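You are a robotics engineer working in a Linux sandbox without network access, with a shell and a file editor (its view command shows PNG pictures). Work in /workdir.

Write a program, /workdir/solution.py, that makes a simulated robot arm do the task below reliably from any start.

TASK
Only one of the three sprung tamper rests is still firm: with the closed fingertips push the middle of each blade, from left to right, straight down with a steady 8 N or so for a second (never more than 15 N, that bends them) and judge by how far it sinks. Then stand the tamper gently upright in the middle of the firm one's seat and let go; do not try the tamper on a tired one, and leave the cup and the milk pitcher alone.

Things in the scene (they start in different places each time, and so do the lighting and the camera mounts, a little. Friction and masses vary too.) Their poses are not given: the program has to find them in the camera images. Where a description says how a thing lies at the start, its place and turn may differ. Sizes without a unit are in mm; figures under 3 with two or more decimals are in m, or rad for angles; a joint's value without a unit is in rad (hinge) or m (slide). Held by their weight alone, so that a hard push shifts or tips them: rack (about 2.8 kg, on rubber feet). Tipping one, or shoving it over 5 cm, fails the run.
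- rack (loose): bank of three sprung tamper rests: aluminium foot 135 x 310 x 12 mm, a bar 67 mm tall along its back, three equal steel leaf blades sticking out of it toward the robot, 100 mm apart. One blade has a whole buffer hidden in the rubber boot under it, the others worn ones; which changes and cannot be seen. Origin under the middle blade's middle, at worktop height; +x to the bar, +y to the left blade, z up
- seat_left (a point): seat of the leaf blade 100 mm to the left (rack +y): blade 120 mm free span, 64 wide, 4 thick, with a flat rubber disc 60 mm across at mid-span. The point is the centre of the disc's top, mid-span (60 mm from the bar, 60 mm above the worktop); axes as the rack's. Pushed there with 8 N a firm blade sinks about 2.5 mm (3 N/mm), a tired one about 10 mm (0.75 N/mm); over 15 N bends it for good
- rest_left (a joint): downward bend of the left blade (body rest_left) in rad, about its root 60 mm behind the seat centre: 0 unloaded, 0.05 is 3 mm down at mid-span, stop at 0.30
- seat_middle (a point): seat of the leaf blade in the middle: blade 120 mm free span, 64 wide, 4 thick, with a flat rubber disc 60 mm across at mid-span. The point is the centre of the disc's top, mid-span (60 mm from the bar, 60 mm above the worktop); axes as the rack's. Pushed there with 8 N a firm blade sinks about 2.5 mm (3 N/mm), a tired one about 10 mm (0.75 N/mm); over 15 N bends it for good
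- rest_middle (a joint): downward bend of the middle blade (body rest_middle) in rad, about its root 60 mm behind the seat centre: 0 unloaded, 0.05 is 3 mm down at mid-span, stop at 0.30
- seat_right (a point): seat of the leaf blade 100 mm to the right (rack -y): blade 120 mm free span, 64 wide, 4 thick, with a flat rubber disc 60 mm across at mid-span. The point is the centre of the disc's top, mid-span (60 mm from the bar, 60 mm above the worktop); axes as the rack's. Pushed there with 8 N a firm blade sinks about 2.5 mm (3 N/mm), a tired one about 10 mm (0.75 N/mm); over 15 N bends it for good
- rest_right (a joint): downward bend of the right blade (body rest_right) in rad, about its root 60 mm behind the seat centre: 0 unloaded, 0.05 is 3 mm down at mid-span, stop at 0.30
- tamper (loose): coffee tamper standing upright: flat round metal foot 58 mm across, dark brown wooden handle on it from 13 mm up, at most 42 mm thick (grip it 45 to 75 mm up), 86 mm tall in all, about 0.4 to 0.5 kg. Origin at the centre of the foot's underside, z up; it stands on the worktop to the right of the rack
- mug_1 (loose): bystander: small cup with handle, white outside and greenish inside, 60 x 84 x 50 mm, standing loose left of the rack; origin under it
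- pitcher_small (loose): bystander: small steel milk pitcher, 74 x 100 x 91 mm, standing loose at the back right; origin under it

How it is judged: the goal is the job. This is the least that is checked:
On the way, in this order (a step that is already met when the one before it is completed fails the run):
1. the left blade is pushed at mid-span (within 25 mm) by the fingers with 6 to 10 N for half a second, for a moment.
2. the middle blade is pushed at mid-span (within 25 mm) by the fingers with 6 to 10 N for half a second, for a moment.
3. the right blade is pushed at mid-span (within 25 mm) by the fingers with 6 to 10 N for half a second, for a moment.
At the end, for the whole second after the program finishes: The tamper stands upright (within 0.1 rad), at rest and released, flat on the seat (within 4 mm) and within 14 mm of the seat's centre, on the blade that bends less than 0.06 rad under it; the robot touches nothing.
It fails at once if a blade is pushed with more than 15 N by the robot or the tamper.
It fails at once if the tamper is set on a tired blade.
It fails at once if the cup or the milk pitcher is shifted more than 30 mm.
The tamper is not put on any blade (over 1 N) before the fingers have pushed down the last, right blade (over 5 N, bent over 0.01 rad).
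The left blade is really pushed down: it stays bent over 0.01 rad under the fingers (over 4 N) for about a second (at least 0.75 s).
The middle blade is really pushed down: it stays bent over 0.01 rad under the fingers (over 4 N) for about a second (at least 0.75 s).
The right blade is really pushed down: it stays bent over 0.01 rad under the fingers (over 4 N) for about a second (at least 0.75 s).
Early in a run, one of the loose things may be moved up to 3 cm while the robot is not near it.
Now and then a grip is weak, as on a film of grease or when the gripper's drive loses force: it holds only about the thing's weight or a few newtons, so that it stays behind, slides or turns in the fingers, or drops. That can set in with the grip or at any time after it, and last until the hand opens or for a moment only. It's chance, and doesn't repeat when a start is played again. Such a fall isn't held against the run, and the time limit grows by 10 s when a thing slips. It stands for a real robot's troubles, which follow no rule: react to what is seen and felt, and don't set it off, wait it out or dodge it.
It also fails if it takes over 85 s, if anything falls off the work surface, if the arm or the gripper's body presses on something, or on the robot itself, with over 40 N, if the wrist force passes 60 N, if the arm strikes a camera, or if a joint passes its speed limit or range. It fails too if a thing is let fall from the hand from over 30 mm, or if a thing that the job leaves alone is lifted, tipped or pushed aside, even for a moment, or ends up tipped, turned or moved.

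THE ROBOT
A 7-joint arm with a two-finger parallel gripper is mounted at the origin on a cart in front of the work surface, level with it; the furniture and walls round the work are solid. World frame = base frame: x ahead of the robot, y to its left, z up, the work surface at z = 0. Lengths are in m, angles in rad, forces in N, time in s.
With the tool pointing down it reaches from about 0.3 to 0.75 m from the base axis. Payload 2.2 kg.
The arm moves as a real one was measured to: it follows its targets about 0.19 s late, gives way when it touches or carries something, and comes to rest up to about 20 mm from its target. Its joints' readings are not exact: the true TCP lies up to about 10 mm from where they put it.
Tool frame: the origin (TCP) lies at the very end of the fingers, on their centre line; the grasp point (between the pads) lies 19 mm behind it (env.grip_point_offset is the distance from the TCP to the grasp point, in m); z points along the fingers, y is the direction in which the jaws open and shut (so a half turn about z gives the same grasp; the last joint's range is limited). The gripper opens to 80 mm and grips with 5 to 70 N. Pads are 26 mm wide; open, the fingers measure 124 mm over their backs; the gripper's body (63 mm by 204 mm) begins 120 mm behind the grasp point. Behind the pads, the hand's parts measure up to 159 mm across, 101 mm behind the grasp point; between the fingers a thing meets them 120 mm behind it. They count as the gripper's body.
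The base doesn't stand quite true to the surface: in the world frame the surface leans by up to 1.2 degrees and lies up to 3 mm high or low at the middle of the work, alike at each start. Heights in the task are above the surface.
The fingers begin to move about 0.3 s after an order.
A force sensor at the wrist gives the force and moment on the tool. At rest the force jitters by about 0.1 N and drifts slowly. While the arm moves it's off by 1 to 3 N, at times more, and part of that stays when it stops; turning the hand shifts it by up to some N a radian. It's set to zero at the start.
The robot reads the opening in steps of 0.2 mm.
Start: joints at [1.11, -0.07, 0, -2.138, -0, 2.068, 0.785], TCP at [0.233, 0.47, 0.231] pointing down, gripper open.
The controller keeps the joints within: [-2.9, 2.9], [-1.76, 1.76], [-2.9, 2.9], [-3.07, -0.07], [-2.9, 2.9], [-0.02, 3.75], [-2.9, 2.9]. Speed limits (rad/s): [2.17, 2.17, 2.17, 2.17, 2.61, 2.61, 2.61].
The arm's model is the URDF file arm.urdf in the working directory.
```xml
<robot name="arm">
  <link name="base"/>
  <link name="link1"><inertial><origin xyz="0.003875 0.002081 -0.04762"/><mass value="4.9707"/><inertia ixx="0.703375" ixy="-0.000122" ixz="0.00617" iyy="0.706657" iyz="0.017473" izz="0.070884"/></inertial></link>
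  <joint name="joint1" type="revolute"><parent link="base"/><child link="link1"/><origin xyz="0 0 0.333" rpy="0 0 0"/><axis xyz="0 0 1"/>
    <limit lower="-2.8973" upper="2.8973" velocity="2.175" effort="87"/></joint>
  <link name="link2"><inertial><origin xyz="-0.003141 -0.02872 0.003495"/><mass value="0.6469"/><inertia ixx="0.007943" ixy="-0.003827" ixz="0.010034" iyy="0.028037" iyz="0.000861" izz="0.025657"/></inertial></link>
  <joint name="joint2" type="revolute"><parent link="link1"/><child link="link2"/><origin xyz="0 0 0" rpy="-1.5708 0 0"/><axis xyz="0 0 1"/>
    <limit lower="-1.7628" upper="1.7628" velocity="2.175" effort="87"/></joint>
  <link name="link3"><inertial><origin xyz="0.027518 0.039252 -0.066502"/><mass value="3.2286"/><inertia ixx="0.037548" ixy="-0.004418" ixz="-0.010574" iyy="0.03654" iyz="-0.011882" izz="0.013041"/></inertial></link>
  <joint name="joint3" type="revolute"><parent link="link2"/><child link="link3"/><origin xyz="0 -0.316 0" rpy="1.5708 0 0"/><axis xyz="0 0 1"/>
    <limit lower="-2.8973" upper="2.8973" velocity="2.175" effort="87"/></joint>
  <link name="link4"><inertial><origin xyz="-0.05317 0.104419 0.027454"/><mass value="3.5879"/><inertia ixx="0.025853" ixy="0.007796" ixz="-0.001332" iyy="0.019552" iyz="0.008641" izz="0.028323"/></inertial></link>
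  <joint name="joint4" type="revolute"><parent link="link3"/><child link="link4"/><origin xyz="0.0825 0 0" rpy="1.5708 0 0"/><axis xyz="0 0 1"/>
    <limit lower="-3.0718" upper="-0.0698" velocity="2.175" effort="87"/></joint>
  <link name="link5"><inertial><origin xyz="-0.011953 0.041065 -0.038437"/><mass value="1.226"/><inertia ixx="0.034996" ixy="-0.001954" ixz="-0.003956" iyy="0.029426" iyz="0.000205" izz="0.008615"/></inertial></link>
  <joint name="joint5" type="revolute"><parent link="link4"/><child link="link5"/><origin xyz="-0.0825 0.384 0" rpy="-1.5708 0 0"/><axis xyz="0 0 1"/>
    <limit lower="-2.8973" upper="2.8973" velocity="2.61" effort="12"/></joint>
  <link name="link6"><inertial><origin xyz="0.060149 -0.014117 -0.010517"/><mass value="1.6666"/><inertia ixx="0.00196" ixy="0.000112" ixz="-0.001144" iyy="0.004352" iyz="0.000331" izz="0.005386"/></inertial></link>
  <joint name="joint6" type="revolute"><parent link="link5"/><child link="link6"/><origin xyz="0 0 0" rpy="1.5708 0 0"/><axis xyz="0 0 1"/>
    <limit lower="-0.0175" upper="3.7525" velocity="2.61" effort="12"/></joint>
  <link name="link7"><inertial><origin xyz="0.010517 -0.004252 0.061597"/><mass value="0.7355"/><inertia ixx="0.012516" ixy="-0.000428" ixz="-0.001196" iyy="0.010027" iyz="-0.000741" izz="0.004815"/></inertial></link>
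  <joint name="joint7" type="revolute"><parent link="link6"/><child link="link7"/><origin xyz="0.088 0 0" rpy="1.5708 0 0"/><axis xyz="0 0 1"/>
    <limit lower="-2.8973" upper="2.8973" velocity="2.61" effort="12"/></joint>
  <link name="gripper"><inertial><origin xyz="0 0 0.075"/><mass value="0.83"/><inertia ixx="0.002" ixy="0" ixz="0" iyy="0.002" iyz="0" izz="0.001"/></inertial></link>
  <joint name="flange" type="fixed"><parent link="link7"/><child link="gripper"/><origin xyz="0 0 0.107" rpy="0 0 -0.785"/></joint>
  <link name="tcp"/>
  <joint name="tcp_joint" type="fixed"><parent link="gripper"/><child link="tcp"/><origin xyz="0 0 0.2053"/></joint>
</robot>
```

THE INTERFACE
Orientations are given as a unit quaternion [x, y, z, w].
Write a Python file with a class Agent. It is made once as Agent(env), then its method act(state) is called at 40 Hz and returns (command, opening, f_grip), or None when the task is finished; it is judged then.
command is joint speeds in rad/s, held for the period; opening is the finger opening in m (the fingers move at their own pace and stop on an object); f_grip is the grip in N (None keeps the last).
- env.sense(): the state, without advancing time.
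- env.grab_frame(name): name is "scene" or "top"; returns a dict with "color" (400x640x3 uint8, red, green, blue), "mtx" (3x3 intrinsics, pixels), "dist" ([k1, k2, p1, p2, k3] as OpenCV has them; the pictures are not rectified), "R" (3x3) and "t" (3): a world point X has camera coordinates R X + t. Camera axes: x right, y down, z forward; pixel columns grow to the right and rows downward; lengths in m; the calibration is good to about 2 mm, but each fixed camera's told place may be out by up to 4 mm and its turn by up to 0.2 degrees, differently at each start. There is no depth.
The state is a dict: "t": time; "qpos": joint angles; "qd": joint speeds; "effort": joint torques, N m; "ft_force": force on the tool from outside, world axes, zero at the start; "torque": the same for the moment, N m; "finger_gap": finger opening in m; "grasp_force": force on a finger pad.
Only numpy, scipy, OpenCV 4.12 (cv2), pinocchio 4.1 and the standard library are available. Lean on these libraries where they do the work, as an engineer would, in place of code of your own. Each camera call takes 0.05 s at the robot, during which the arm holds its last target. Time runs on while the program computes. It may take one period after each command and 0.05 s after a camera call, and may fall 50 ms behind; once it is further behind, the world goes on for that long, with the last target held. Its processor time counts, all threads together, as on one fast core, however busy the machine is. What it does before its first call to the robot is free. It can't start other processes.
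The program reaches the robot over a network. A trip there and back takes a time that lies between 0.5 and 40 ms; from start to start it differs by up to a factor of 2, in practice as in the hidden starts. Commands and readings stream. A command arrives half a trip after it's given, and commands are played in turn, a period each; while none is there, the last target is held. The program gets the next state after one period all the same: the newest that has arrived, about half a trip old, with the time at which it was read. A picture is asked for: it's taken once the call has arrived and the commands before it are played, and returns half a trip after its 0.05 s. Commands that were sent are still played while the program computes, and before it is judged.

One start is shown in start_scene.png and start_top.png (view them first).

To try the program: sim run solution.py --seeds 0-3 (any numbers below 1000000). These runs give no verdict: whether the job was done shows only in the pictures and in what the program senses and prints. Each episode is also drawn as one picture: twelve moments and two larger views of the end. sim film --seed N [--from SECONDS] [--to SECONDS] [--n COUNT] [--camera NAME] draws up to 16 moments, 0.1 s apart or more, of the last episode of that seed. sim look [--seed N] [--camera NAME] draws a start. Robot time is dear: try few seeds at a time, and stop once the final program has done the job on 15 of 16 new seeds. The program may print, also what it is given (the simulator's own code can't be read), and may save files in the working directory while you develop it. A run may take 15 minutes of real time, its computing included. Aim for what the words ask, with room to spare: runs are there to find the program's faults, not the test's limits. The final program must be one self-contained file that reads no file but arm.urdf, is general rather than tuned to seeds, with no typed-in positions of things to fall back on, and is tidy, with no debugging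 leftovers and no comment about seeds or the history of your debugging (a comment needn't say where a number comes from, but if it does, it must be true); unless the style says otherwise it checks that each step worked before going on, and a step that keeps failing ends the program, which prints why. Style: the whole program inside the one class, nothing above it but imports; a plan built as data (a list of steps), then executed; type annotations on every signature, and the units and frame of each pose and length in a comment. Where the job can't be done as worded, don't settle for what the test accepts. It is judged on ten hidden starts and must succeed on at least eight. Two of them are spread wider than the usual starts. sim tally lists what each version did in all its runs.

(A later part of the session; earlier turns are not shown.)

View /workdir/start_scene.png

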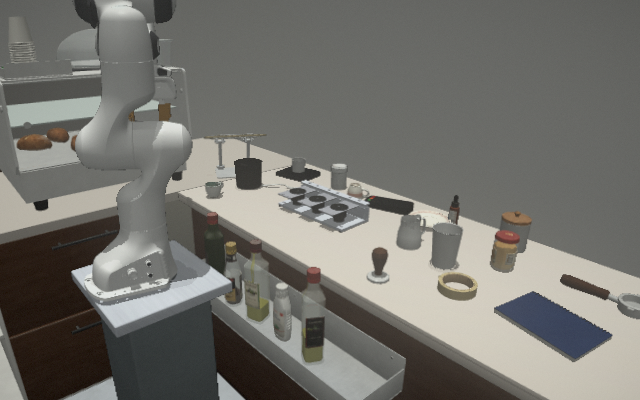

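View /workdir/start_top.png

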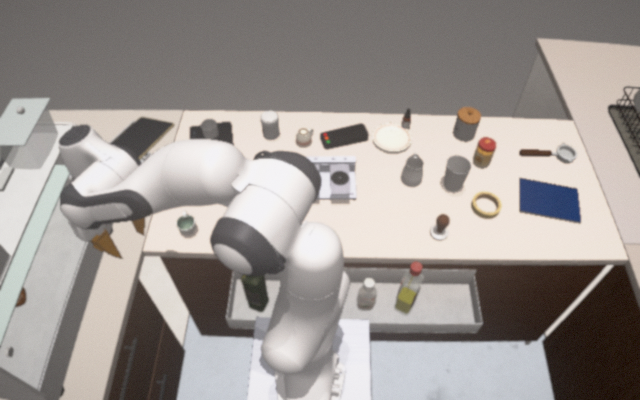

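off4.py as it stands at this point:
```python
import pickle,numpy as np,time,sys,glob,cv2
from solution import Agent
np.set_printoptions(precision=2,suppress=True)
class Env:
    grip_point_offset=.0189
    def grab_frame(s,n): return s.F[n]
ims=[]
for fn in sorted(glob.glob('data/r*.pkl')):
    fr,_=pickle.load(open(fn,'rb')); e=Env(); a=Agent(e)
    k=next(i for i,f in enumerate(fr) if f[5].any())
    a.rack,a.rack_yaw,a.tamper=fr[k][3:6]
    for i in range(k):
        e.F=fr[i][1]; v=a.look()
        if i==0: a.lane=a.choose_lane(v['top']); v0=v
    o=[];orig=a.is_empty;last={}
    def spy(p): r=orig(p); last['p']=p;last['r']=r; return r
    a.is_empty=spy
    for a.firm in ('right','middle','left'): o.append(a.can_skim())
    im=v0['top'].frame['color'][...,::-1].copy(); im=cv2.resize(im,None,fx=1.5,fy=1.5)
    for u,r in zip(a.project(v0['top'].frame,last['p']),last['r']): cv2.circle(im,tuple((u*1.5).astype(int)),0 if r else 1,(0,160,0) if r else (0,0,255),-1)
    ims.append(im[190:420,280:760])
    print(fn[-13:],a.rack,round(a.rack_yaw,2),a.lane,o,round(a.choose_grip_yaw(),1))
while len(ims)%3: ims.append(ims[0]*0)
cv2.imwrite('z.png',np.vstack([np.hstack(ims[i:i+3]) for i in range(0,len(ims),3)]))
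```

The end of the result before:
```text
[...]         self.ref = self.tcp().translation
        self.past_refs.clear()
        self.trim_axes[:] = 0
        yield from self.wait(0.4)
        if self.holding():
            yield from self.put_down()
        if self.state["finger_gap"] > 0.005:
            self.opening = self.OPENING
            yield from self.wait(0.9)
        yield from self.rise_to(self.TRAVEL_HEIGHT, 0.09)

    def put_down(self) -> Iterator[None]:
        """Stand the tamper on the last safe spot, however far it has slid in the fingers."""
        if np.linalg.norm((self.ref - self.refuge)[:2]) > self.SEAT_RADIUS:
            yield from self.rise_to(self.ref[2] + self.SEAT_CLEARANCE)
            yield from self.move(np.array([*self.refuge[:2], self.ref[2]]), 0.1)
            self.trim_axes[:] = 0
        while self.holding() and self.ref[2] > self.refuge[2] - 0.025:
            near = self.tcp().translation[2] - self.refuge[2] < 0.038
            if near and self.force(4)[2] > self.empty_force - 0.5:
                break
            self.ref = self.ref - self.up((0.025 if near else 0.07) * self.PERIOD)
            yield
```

```bash
cd /workdir; sed -i "s/a.firm in ('right','middle','left')/a.firm in ('right','middle','left')/" off4.py; python3 off4.py; python3 -c "
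import cv2,numpy as np,pickle,glob
R=[]
for fn in ['data/r1799226672.323_2200.pkl','data/r1799226672.355_2199.pkl']:
    fr,_=pickle.load(open(fn,'rb')); F=fr[-1][1]
    R.append(cv2.resize(np.hstack([F['scene']['color'][150:310,200:520,::-1],F['top']['color'][110:270,200:520,::-1]]),None,fx=2.25,fy=2.25,interpolation=cv2.INTER_CUBIC))
cv2.imwrite('z.png',np.vstack([cv2.imread('z.png')]+R))"; sed -n '400,$p' solution.py
```

View /workdir/z.png

```text
.065_2159.pkl [ 0.52 -0.06  0.06] -0.27 0.135 [np.False_, np.False_, np.False_] 0.0
.074_2161.pkl [ 0.61 -0.03  0.06] -0.11 -0.115 [True, True, True] -0.2
.323_2200.pkl [ 0.55 -0.02  0.06] -0.24 -0.115 [True, True, True] 0.2
.355_2199.pkl [ 0.62 -0.08  0.07] 0.01 -0.115 [True, True, True] 0.0

    # ------------------------------------------------------------------ touch

    def force(self, periods: int) -> np.ndarray:
        """Wrist force in N, world axes, averaged over the last periods."""
        return np.mean(list(self.forces)[-periods:], axis=0)

    def holding(self) -> bool:
        return (self.opening == 0.0 and self.state["grasp_force"] > 0.5
                and self.HANDLE_GAP[0] < self.state["finger_gap"] < self.HANDLE_GAP[1])

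    def check_held(self) -> None:
        self.require(self.holding(), "the tamper is not in the fingers")

    def check_tight(self) -> None:
        """The pad force sags, or the gap changes, as the rounded handle starts to slide."""
        self.check_held()
        self.require(self.state["grasp_force"] > 0.7 * self.GRIP_FORCE
                     and abs(self.state["finger_gap"] - self.grip_gap) < 0.0005,
                     "the grip is slipping")

    def watch_skimming(self) -> None:
        self.refuge = np.array([*self.tcp().translation[:2], self.ref[2] - self.SKIM_HEIGHT])
        self.check_tight()

    def bump_guard(self, limit: float) -> Callable[[], None]:
        """A check that fails once the wrist force has changed by `limit` N."""
        free = self.force(4)
        return lambda: self.require(np.linalg.norm(self.force(3) - free) < limit,
                                    "the hand met something")

    def release(self) -> Iterator[None]:
        self.opening = self.OPENING + 0.006
        yield from self.wait_for(lambda: self.state["finger_gap"] > self.OPENING - 0.004, 1.5,
                                 "the fingers did not open")

    def press(self, force: float, hold: float, speed: float, lowest: float, zero: np.ndarray,
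              watch: Callable[[], None] | None = None) -> Generator[None, None, np.ndarray]:
        """Go down at up to `speed` m/s until `force` N has been felt for `hold` s.

        `zero` is the wrist force (N, world axes) without contact, `lowest` the TCP height (m, arm
        frame) at which to give up. While the force builds up the hand yields sideways, to keep
        the push straight. Returns rows of (force in N, TCP height in m).
        """
        self.trim_axes[2] = 0
        trace, held, deadline = [], 0.0, self.state["t"] + 9.0
        while held < hold:
            load, height = self.force(2) - zero, self.tcp().translation[2]
            felt = load[2]
            if watch:
                watch()
            self.require(height > lowest, "nothing there to press on")
            self.require(felt < force + 3.5, "the force rose too high")
            self.require(self.state["t"] < deadline, "the force did not become steady")
            touching = felt > 1.0
            if touching:
                self.trim_axes[:] = 0
            held = held + self.PERIOD if abs(felt - force) < 0.12 * force else 0.0
            trace.append((felt, height))
            velocity = self.up(-speed)
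            if touching:
                coming = self.STIFFNESS * (self.past_refs[0][0] - self.ref)  # N, not yet felt
                velocity = np.clip(self.FORCE_GAIN * (load + coming - self.up(force)),
                                   -speed, speed)
                if felt > 0.88 * force:
                    velocity[:2] = 0.0
            self.ref = self.ref + velocity * self.PERIOD
            yield
        return np.array(trace)

    # ------------------------------------------------------------------ motion

    @staticmethod
    def up(height: float) -> np.ndarray:
        return np.array([0.0, 0.0, height])

    @staticmethod
    def turn(yaw: float) -> np.ndarray:
        return pin.rpy.rpyToMatrix(0.0, 0.0, yaw)

    def tcp(self, q: np.ndarray | None = None) -> pin.SE3:
        """TCP pose in the arm frame, at joints `q` or at the present readings."""
        pin.framesForwardKinematics(self.model, self.data, self.state["qpos"] if q is None else q)
        return self.data.oMf[self.tcp_id].copy()

    def servo(self) -> np.ndarray:
        """Joint targets for the reference pose, trimmed by the integral of the tracking error."""
        rotation = pin.rpy.rpyToMatrix(np.pi, 0.0, self.yaw)
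        self.past_refs.append((self.ref.copy(), rotation))
        due_position, due_rotation = self.past_refs[0]
        now = self.tcp()
        error = np.r_[due_position - now.translation, pin.log3(due_rotation @ now.rotation.T)]
        self.trim += self.TRIM_RATE * self.PERIOD * self.trim_axes * error
        self.trim = np.clip(self.trim, -self.TRIM_LIMIT, self.TRIM_LIMIT)
        return self.solve_ik(self.ref + self.trim[:3], pin.exp3(self.trim[3:]) @ rotation)

    def solve_ik(self, position: np.ndarray, rotation: np.ndarray) -> np.ndarray:
        """Joints near the present targets for a TCP pose (arm frame), with the elbow out."""
        q = self.q_target.copy()
        side = np.array([-position[1], position[0], 0.0]) / np.hypot(*position[:2])
        weights = np.array([1.0, 1.0, 1.0, 0.5, 0.5, 0.5, 0.1])
        axes = pin.LOCAL_WORLD_ALIGNED
        for _ in range(2):
            pose = self.tcp(q)
            pin.computeJointJacobians(self.model, self.data, q)
            radius = np.hypot(*position[:2])
            elbow_out = self.ELBOW_OUT * np.interp(radius, [0.62, 0.78], [1.0, 0.4])
            error = np.r_[position - pose.translation, pin.log3(rotation @ pose.rotation.T),
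                          elbow_out - side @ self.data.oMi[self.elbow_id].translation]
            jacobian = weights[:, None] * np.vstack([
                pin.getFrameJacobian(self.model, self.data, self.tcp_id, axes),
                side @ pin.getJointJacobian(self.model, self.data, self.elbow_id, axes)[:3]])
            q += np.linalg.solve(jacobian.T @ jacobian + 1e-4 * np.eye(7),
                                 jacobian.T @ (weights * error))
            q = np.clip(q, self.model.lowerPositionLimit + self.JOINT_MARGIN,
                        self.model.upperPositionLimit - self.JOINT_MARGIN)
        return q

    def ease(self, duration: float) -> np.ndarray:
        """Progress from 0 to 1, one value a period, starting and ending at rest."""
        steps = int(np.ceil(duration / self.PERIOD))
        return (1 - np.cos(np.pi * np.arange(1, steps + 1) / steps)) / 2

    def follow(self, route: list[np.ndarray], speed: float, yaw: float | None = None,
               watch: Callable[[], None] | None = None) -> Iterator[None]:
        """Lead the TCP through points (m, arm frame) at about `speed` m/s, rounding corners."""
        points = np.array([self.ref, *route])
        along = np.r_[0.0, np.cumsum(np.linalg.norm(np.diff(points, axis=0), axis=1) + 1e-9)]
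        start_yaw, swing = self.yaw, 0.0 if yaw is None else yaw - self.yaw
        progress = self.ease(0.3 + max(along[-1] / speed, abs(swing) / 1.2))
        path = np.column_stack([np.interp(progress * along[-1], along, c) for c in points.T])
        if len(route) > 1:
            path = uniform_filter1d(np.pad(path, ((6, 6), (0, 0)), "edge"), 13, 0, mode="nearest")
            progress = np.pad(progress, 6, "edge")
        for point, u in zip(path, progress):
            self.ref, self.yaw = point, start_yaw + swing * u
            if watch:
                watch()
            yield

    def move(self, goal: np.ndarray, speed: float, yaw: float | None = None,
             watch: Callable[[], None] | None = None) -> Iterator[None]:
        yield from self.follow([goal], speed, yaw, watch)

    def rise_to(self, height: float, speed: float = 0.12) -> Iterator[None]:
        """Go straight up to a TCP height (m, arm frame), if below it; contact ends there."""
        if not self.trim_axes[0]:
            here = self.tcp().translation
            self.trim[:2] += self.ref[:2] - here[:2]
            self.ref = np.array([*here[:2], self.ref[2]])
            self.past_refs.clear()
        self.trim_axes[:] = 1, 1, 0, 1, 1, 1
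        if self.ref[2] < height:
            yield from self.move(np.array([*self.ref[:2], height]), speed)
        self.trim_axes[:] = 1

    def wait(self, duration: float) -> Iterator[None]:
        for _ in range(round(duration / self.PERIOD)):
            yield

    def wait_for(self, done: Callable[[], bool], timeout: float, why: str) -> Iterator[None]:
        deadline = self.state["t"] + timeout
        while not done():
            self.require(self.state["t"] < deadline, why)
            yield

    def settle(self, tolerance: float) -> Iterator[None]:
        """Wait until the TCP rests within `tolerance` m of its reference (twice that in height).

        Friction makes the last millimetre slow, so the tolerance widens as the wait goes on.
        """
        yield from self.wait(0.25)
        start = self.state["t"]

        def arrived() -> bool:
            slack = 1.0 + (self.state["t"] - start) / 2.0
            weights = self.trim_axes[:3] * (1.0, 1.0, 0.5)
            error = np.linalg.norm((self.tcp().translation - self.ref) * weights)
            return error < tolerance * slack and np.abs(self.state["qd"]).max() < 0.04 * slack

        yield from self.wait_for(arrived, 3.0, "the arm did not reach its goal")

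    # ------------------------------------------------------------------ shapes
    # A shape is a list of convex pieces, each an array of points in m with world axes.

    @staticmethod
    def ring(height: float, radius: float) -> np.ndarray:
        angles = np.linspace(0.0, 2 * np.pi, 24, endpoint=False)
        return np.column_stack([radius * np.cos(angles), radius * np.sin(angles),
                                np.full(24, height)])

    def handle_shape(self) -> list[np.ndarray]:
        """The tamper's handle, about the centre of the foot's underside."""
        rings = [self.ring(*section) for section in self.HANDLE]
        return [np.vstack(pair) for pair in itertools.pairwise(rings)]

    def seats_shape(self, yaw: float) -> list[np.ndarray]:
        """The three rubber discs, about the middle one's centre."""
        return [self.ring(0.0, self.SEAT_RADIUS) + y * self.turn(yaw)[:, 1]
                for y in self.SEAT_Y.values()]

    def finger_shape(self, tip: np.ndarray) -> list[np.ndarray]:
        """Both fingers, turned and opened as they now are, with the TCP at `tip`."""
        rotation, half_gap = self.tcp().rotation, self.state["finger_gap"] / 2
        return [np.array([(x, side * y, -back) for back, thickness in self.FINGER
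                          for x in (-self.PAD_HALF_WIDTH, self.PAD_HALF_WIDTH)
                          for y in (half_gap, half_gap + thickness)]) @ rotation.T + tip
                for side in (-1, 1)]

    def finger_roots(self, tip: np.ndarray) -> list[np.ndarray]:
        """Where the fingers go on into the hand, above their modelled part."""
        return [np.vstack([piece[-4:], piece[-4:] + self.up(0.04)])
                for piece in self.finger_shape(tip)]

    def hand_cover(self) -> list[np.ndarray]:
        """The fingers and their roots as they now are, in the seen frame."""
        tip = self.tcp().translation + self.offset
        return self.finger_shape(tip) + self.finger_roots(tip)

    def bar_shape(self) -> np.ndarray:
        """The corners of the rack's bar in the seen frame."""
        corners = np.array(list(itertools.product(*self.BAR))) - self.up(self.SEAT_HEIGHT)
        return self.rack + corners @ self.turn(self.rack_yaw).T

    def on_rack(self, points: np.ndarray) -> np.ndarray:
        """Points of the seen frame in m along the rack's axes, from the middle seat."""
        return (points - self.rack) @ self.turn(self.rack_yaw)

    def seat(self, name: str) -> np.ndarray:
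        """Centre of a seat's top in m, seen frame."""
        return self.rack + self.SEAT_Y[name] * self.turn(self.rack_yaw)[:, 1]

    # ------------------------------------------------------------------ sight

    def look(self) -> dict[str, View]:
        views = {}
        for name in ("scene", "top"):
            frame = self.env.grab_frame(name)
            if name not in self.worktop_rgb:
                ground = [(r * np.cos(a), r * np.sin(a), 0.0)
                          for r in np.linspace(*self.REACH, 15) for a in np.linspace(-0.8, 0.8, 30)]
                colours = self.sample(frame, frame["color"], np.array(ground)).astype(np.float32)
                brighter = colours.sum(axis=1) >= np.median(colours.sum(axis=1))
                self.worktop_rgb[name] = np.median(colours[brighter], axis=0)
            views[name] = self.View(frame, frame["color"] / self.worktop_rgb[name])
        self.recent_views.extend(views.values())
        return views

    @staticmethod
    def project(frame: dict, points: np.ndarray) -> np.ndarray:
        """Pixels (column, row) of points given in m, seen frame."""
        return cv2.projectPoints(points.reshape(-1, 3), cv2.Rodrigues(frame["R"])[0], frame["t"],
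                                 frame["mtx"], frame["dist"])[0][:, 0]

    def sample(self, frame: dict, image: np.ndarray, points: np.ndarray) -> np.ndarray:
        pixels = np.clip(self.project(frame, points).round().astype(int), 0,
                         np.array(image.shape[1::-1]) - 1)
        return image[pixels[:, 1], pixels[:, 0]]

    @staticmethod
    def darkness(rgb: np.ndarray) -> np.ndarray:
        """High on the discs and the handle; logarithmic, to keep their contrast in shadow."""
        return np.clip(np.log(0.7 / (rgb.mean(axis=-1) + 0.1)), 0.0, 1.2)

    @staticmethod
    def brownness(rgb: np.ndarray) -> np.ndarray:
        """1 on the handle, 0 on anything light, grey or black."""
        dark = np.clip((0.65 - rgb.mean(axis=-1)) / 0.3, 0.0, 1.0)
        return dark * np.clip((rgb[..., 0] - rgb[..., 2] - 0.005) / 0.035, 0.0, 1.0)

    @staticmethod
    def orangeness(rgb: np.ndarray) -> np.ndarray:
        """High on the fingers, 0 on the worktop, its shadows and anything grey."""
        return np.clip(rgb[..., 0] - rgb[..., 2], 0.0, 0.3)

    def find_spots(self, view: View, feature: Callable[[np.ndarray], np.ndarray],
                   height: float) -> list[np.ndarray]:
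        """Round spots within reach, strongest first, as points (m, seen frame) at `height`."""
        image = feature(view.rgb)
        response = cv2.GaussianBlur(image, (0, 0), 4.5) - cv2.GaussianBlur(image, (0, 0), 9.0)
        rows, columns = np.nonzero((response == cv2.dilate(response, np.ones((13, 13))))
                                   & (response > 0.06))
        if not len(rows):
            return []
        order = np.argsort(-response[rows, columns])
        pixels = np.column_stack([columns, rows])[order].astype(float)
        frame = view.frame
        rays = cv2.undistortPoints(pixels[:, None], frame["mtx"], frame["dist"])[:, 0]
        rays = np.column_stack([rays, np.ones(len(rays))]) @ frame["R"]
        eye = -frame["R"].T @ frame["t"]
        points = eye + rays * (height - eye[2]) / rays[:, 2:]
        return [p for p in points if p[0] > self.REACH[0] and np.hypot(*p[:2]) < self.REACH[1]]

    def match(self, view: View, feature: Callable[[np.ndarray], np.ndarray],
              shape: list[np.ndarray], radius: int,
              hidden: list[np.ndarray]) -> tuple[np.ndarray, float]:
        """Slide a shape's outline (m, seen frame) over a picture by up to `radius` pixels.

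        What the `hidden` pieces cover is left out. Returns the best shift in pixels and its
        normalised correlation.
        """
        zoom, rim = 3, 3
        corners = self.project(view.frame, np.vstack(shape))
        low = np.floor(corners.min(axis=0)).astype(int) - rim - 1
        size = np.ceil(corners.max(axis=0)).astype(int) + rim + 2 - low

        def draw(pieces: list[np.ndarray], grow: float) -> np.ndarray:
            canvas = np.zeros(size[::-1] * zoom, np.uint8)
            for piece in pieces:
                pixels = (self.project(view.frame, piece) - low + 0.5) * zoom - 0.5
                hull = cv2.convexHull((pixels * 16).round().astype(np.int32))
                cv2.fillConvexPoly(canvas, hull, 1, shift=4)
            width = 2 * round(grow * zoom) + 1
            return cv2.dilate(canvas, cv2.getStructuringElement(cv2.MORPH_ELLIPSE, (width, width)))

        template = cv2.GaussianBlur(draw(shape, 0).astype(np.float32), (0, 0), zoom / 2)
        mask = draw(shape, rim) & (1 - draw(hidden, 1.5))
        patch = cv2.getRectSubPix(feature(view.rgb), tuple(size + 2 * radius),
                                  tuple(low + (size - 1) / 2))
        patch = cv2.resize(patch, None, fx=zoom, fy=zoom)
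        scores = cv2.matchTemplate(patch, template, cv2.TM_CCOEFF_NORMED, mask=mask)
        scores = np.where(np.abs(scores) <= 1.0, scores, 0.0)
        _, best, _, where = cv2.minMaxLoc(scores)
        return np.array(where) / zoom - radius, best

    def locate(self, views: dict[str, View], feature: Callable[[np.ndarray], np.ndarray],
               shape: list[np.ndarray], guess: np.ndarray, radius: int,
               hidden: list[np.ndarray], carried: bool = False) -> tuple[np.ndarray, float]:
        """Triangulate a shape's origin (m, seen frame) from a guess `radius` pixels off at most.

        `hidden` is in the seen frame, or about the shape's origin if `carried`. Columns count
        more than rows, since left and right edges of a round thing err alike. Returns the
        origin and the poorer camera's correlation.
        """
        origin, weights = guess.copy(), np.array([1.0, 0.35])
        for reach in (radius, 4):
            rows, shifts, scores = [], [], []
            cover = [piece + origin for piece in hidden] if carried else hidden
            for view in views.values():
                shift, score = self.match(view, feature, [piece + origin for piece in shape],
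                                          reach, cover)
                pixels = self.project(view.frame, origin + np.vstack([np.zeros(3), np.eye(3)]) / 1e3)
                rows.append(weights[:, None] * (pixels[1:] - pixels[0]).T * 1e3)
                shifts.append(weights * shift)
                scores.append(score)
            origin = origin + np.linalg.lstsq(np.vstack(rows), np.concatenate(shifts))[0]
        return origin, min(scores)

    def fit_rack(self, views: dict[str, View], guess: np.ndarray, yaw: float,
                 hidden: list[np.ndarray]) -> tuple[np.ndarray, float, float]:
        """The middle seat's centre (m, seen frame), the rack's yaw and their correlation."""
        centre, _ = self.locate(views, self.darkness, self.seats_shape(yaw), guess, 12, hidden)
        yaws = yaw + np.linspace(-0.06, 0.06, 9)
        scores = [self.match(views["top"], self.darkness,
                             [disc + centre for disc in self.seats_shape(y)], 3, hidden)[1]
                  for y in yaws]
        yaw = yaws[np.argmax(scores)]
        centre, match = self.locate(views, self.darkness, self.seats_shape(yaw), centre, 4, hidden)
        return centre, yaw, match

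    def update_offset(self, views: dict[str, View]) -> bool:
        """Measure the offset at the closed fingers, if they are seen clearly; says if they are."""
        reading, origin = self.tcp().translation, np.zeros(3)
        tip, match = self.locate(views, self.orangeness, self.finger_shape(origin),
                                 reading + self.offset, 8, self.finger_roots(origin), carried=True)
        seen = match > self.SURE_MATCH and np.linalg.norm(tip - reading) < 0.03
        if seen:
            self.offset = tip - reading
        return seen

    def locate_tamper(self, views: dict[str, View], guess: np.ndarray,
                      radius: int) -> tuple[np.ndarray, float]:
        """The foot's underside (m, seen frame), from the handle's outline near a guess."""
        hidden = self.hand_cover()
        x, y, _ = self.on_rack(guess)
        if x > self.BAR[0][1] and y > self.BAR[1][0]:
            hidden.append(self.bar_shape())
        return self.locate(views, self.brownness, self.handle_shape(), guess, radius, hidden)

    def search_tamper(self, views: dict[str, View]) -> tuple[np.ndarray, float]:
        """The best fit of the handle: the foot's underside (m, seen frame) and its correlation."""
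        fits = [(np.zeros(3), 0.0)]
        for base in (0.0, self.SEAT_HEIGHT):
            for spot in self.find_spots(views["top"], self.brownness, base + self.KNOB_HEIGHT)[:8]:
                if base == 0.0 or np.linalg.norm(self.on_rack(spot)[:2]) < 0.17:
                    fit = self.locate_tamper(views, spot - self.up(self.KNOB_HEIGHT), 8)
                    if abs(fit[0][2] - base) < 0.025:
                        fits.append(fit)
        return max(fits, key=lambda fit: fit[1])

    # ------------------------------------------------------------------ free space

    def is_worktop(self, view: View, points: np.ndarray) -> np.ndarray:
        """Whether bare, lit worktop is what the picture shows at each point (m, seen frame)."""
        rgb = self.sample(view.frame, view.rgb, points)
        return (np.abs(rgb.mean(axis=1) - 1.0) < 0.25) & (np.abs(rgb[:, 0] - rgb[:, 2]) < 0.08)

    def is_empty(self, points: np.ndarray) -> np.ndarray:
        """A point (m, seen frame) is empty if any recent picture shows the worktop behind it."""
        return np.any([self.is_worktop(view, points) for view in self.recent_views], axis=0)

    def choose_grip_yaw(self) -> float:
        """The hand yaw at which the open fingers pass through the most empty space."""
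        space = np.array([(x, side * y, z) for x in (-0.02, 0.0, 0.02) for side in (-1, 1)
                          for z, outer in ((0.04, 0.055), (0.06, 0.065), (0.085, 0.075))
                          for y in np.linspace(0.04, outer, 4)])

        def cost(yaw: float) -> float:
            return 0.05 * abs(yaw) - self.is_empty(self.tamper + space @ self.turn(yaw).T).mean()

        return min(np.linspace(-1.4, 1.4, 15), key=cost)

    def choose_lane(self, view: View) -> float:
        """Rack x (m) of the lane: before the blades if there is worktop there, else behind."""
        front, behind = self.LANE_X
        ends = np.array([(front, y, 0.0) for y in (self.LANE_START, self.SEAT_Y["left"])])
        edge = (ends @ self.turn(self.rack_yaw).T)[:, 0].min() - 0.01
        strip = np.array([(edge, y, -self.SEAT_HEIGHT) for y in np.linspace(-0.4, 0.1, 30)])
        return front if self.is_worktop(view, self.rack + strip).mean() > 0.5 else behind

    def lane_points(self) -> np.ndarray:
        """Where the tamper joins the lane and leaves it for the firm seat (m, seen frame)."""
        axes, goal = self.turn(self.rack_yaw), self.SEAT_Y[self.firm]
        join = np.clip(self.on_rack(self.tamper)[1], self.LANE_START, goal)
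        return self.rack + np.array([(self.lane, join, 0.0), (self.lane, goal, 0.0)]) @ axes.T

    def can_skim(self) -> bool:
        """Whether tamper and fingers can go to the lane's end low down without meeting anything."""
        entry, end = self.lane_points()
        way = np.vstack([np.linspace(self.tamper, entry, 30), np.linspace(entry, end, 30)])
        way[:, 2] = self.tamper[2]
        swept = np.vstack([way + point for height in (0.025, 0.045)
                           for point in self.ring(height, 0.05)[::2]])

        def by_rack(points: np.ndarray, margin: float) -> np.ndarray:
            x, y, _ = self.on_rack(points).T
            return ((self.LANE_X[0] - margin < x) & (x < self.LANE_X[1] + margin)
                    & (self.LANE_START - margin < y) & (y < 0.16))

        # The rack and the tamper hide the worktop round them; the lane keeps clear of the rack.
        unsure = by_rack(swept, 0.015) | (np.linalg.norm((swept - self.tamper)[:, :2], axis=1) < 0.06)
        blocked = np.count_nonzero(~self.is_empty(swept) & ~unsure)
        return blocked < 4 and not by_rack(way, -0.02).any()
```

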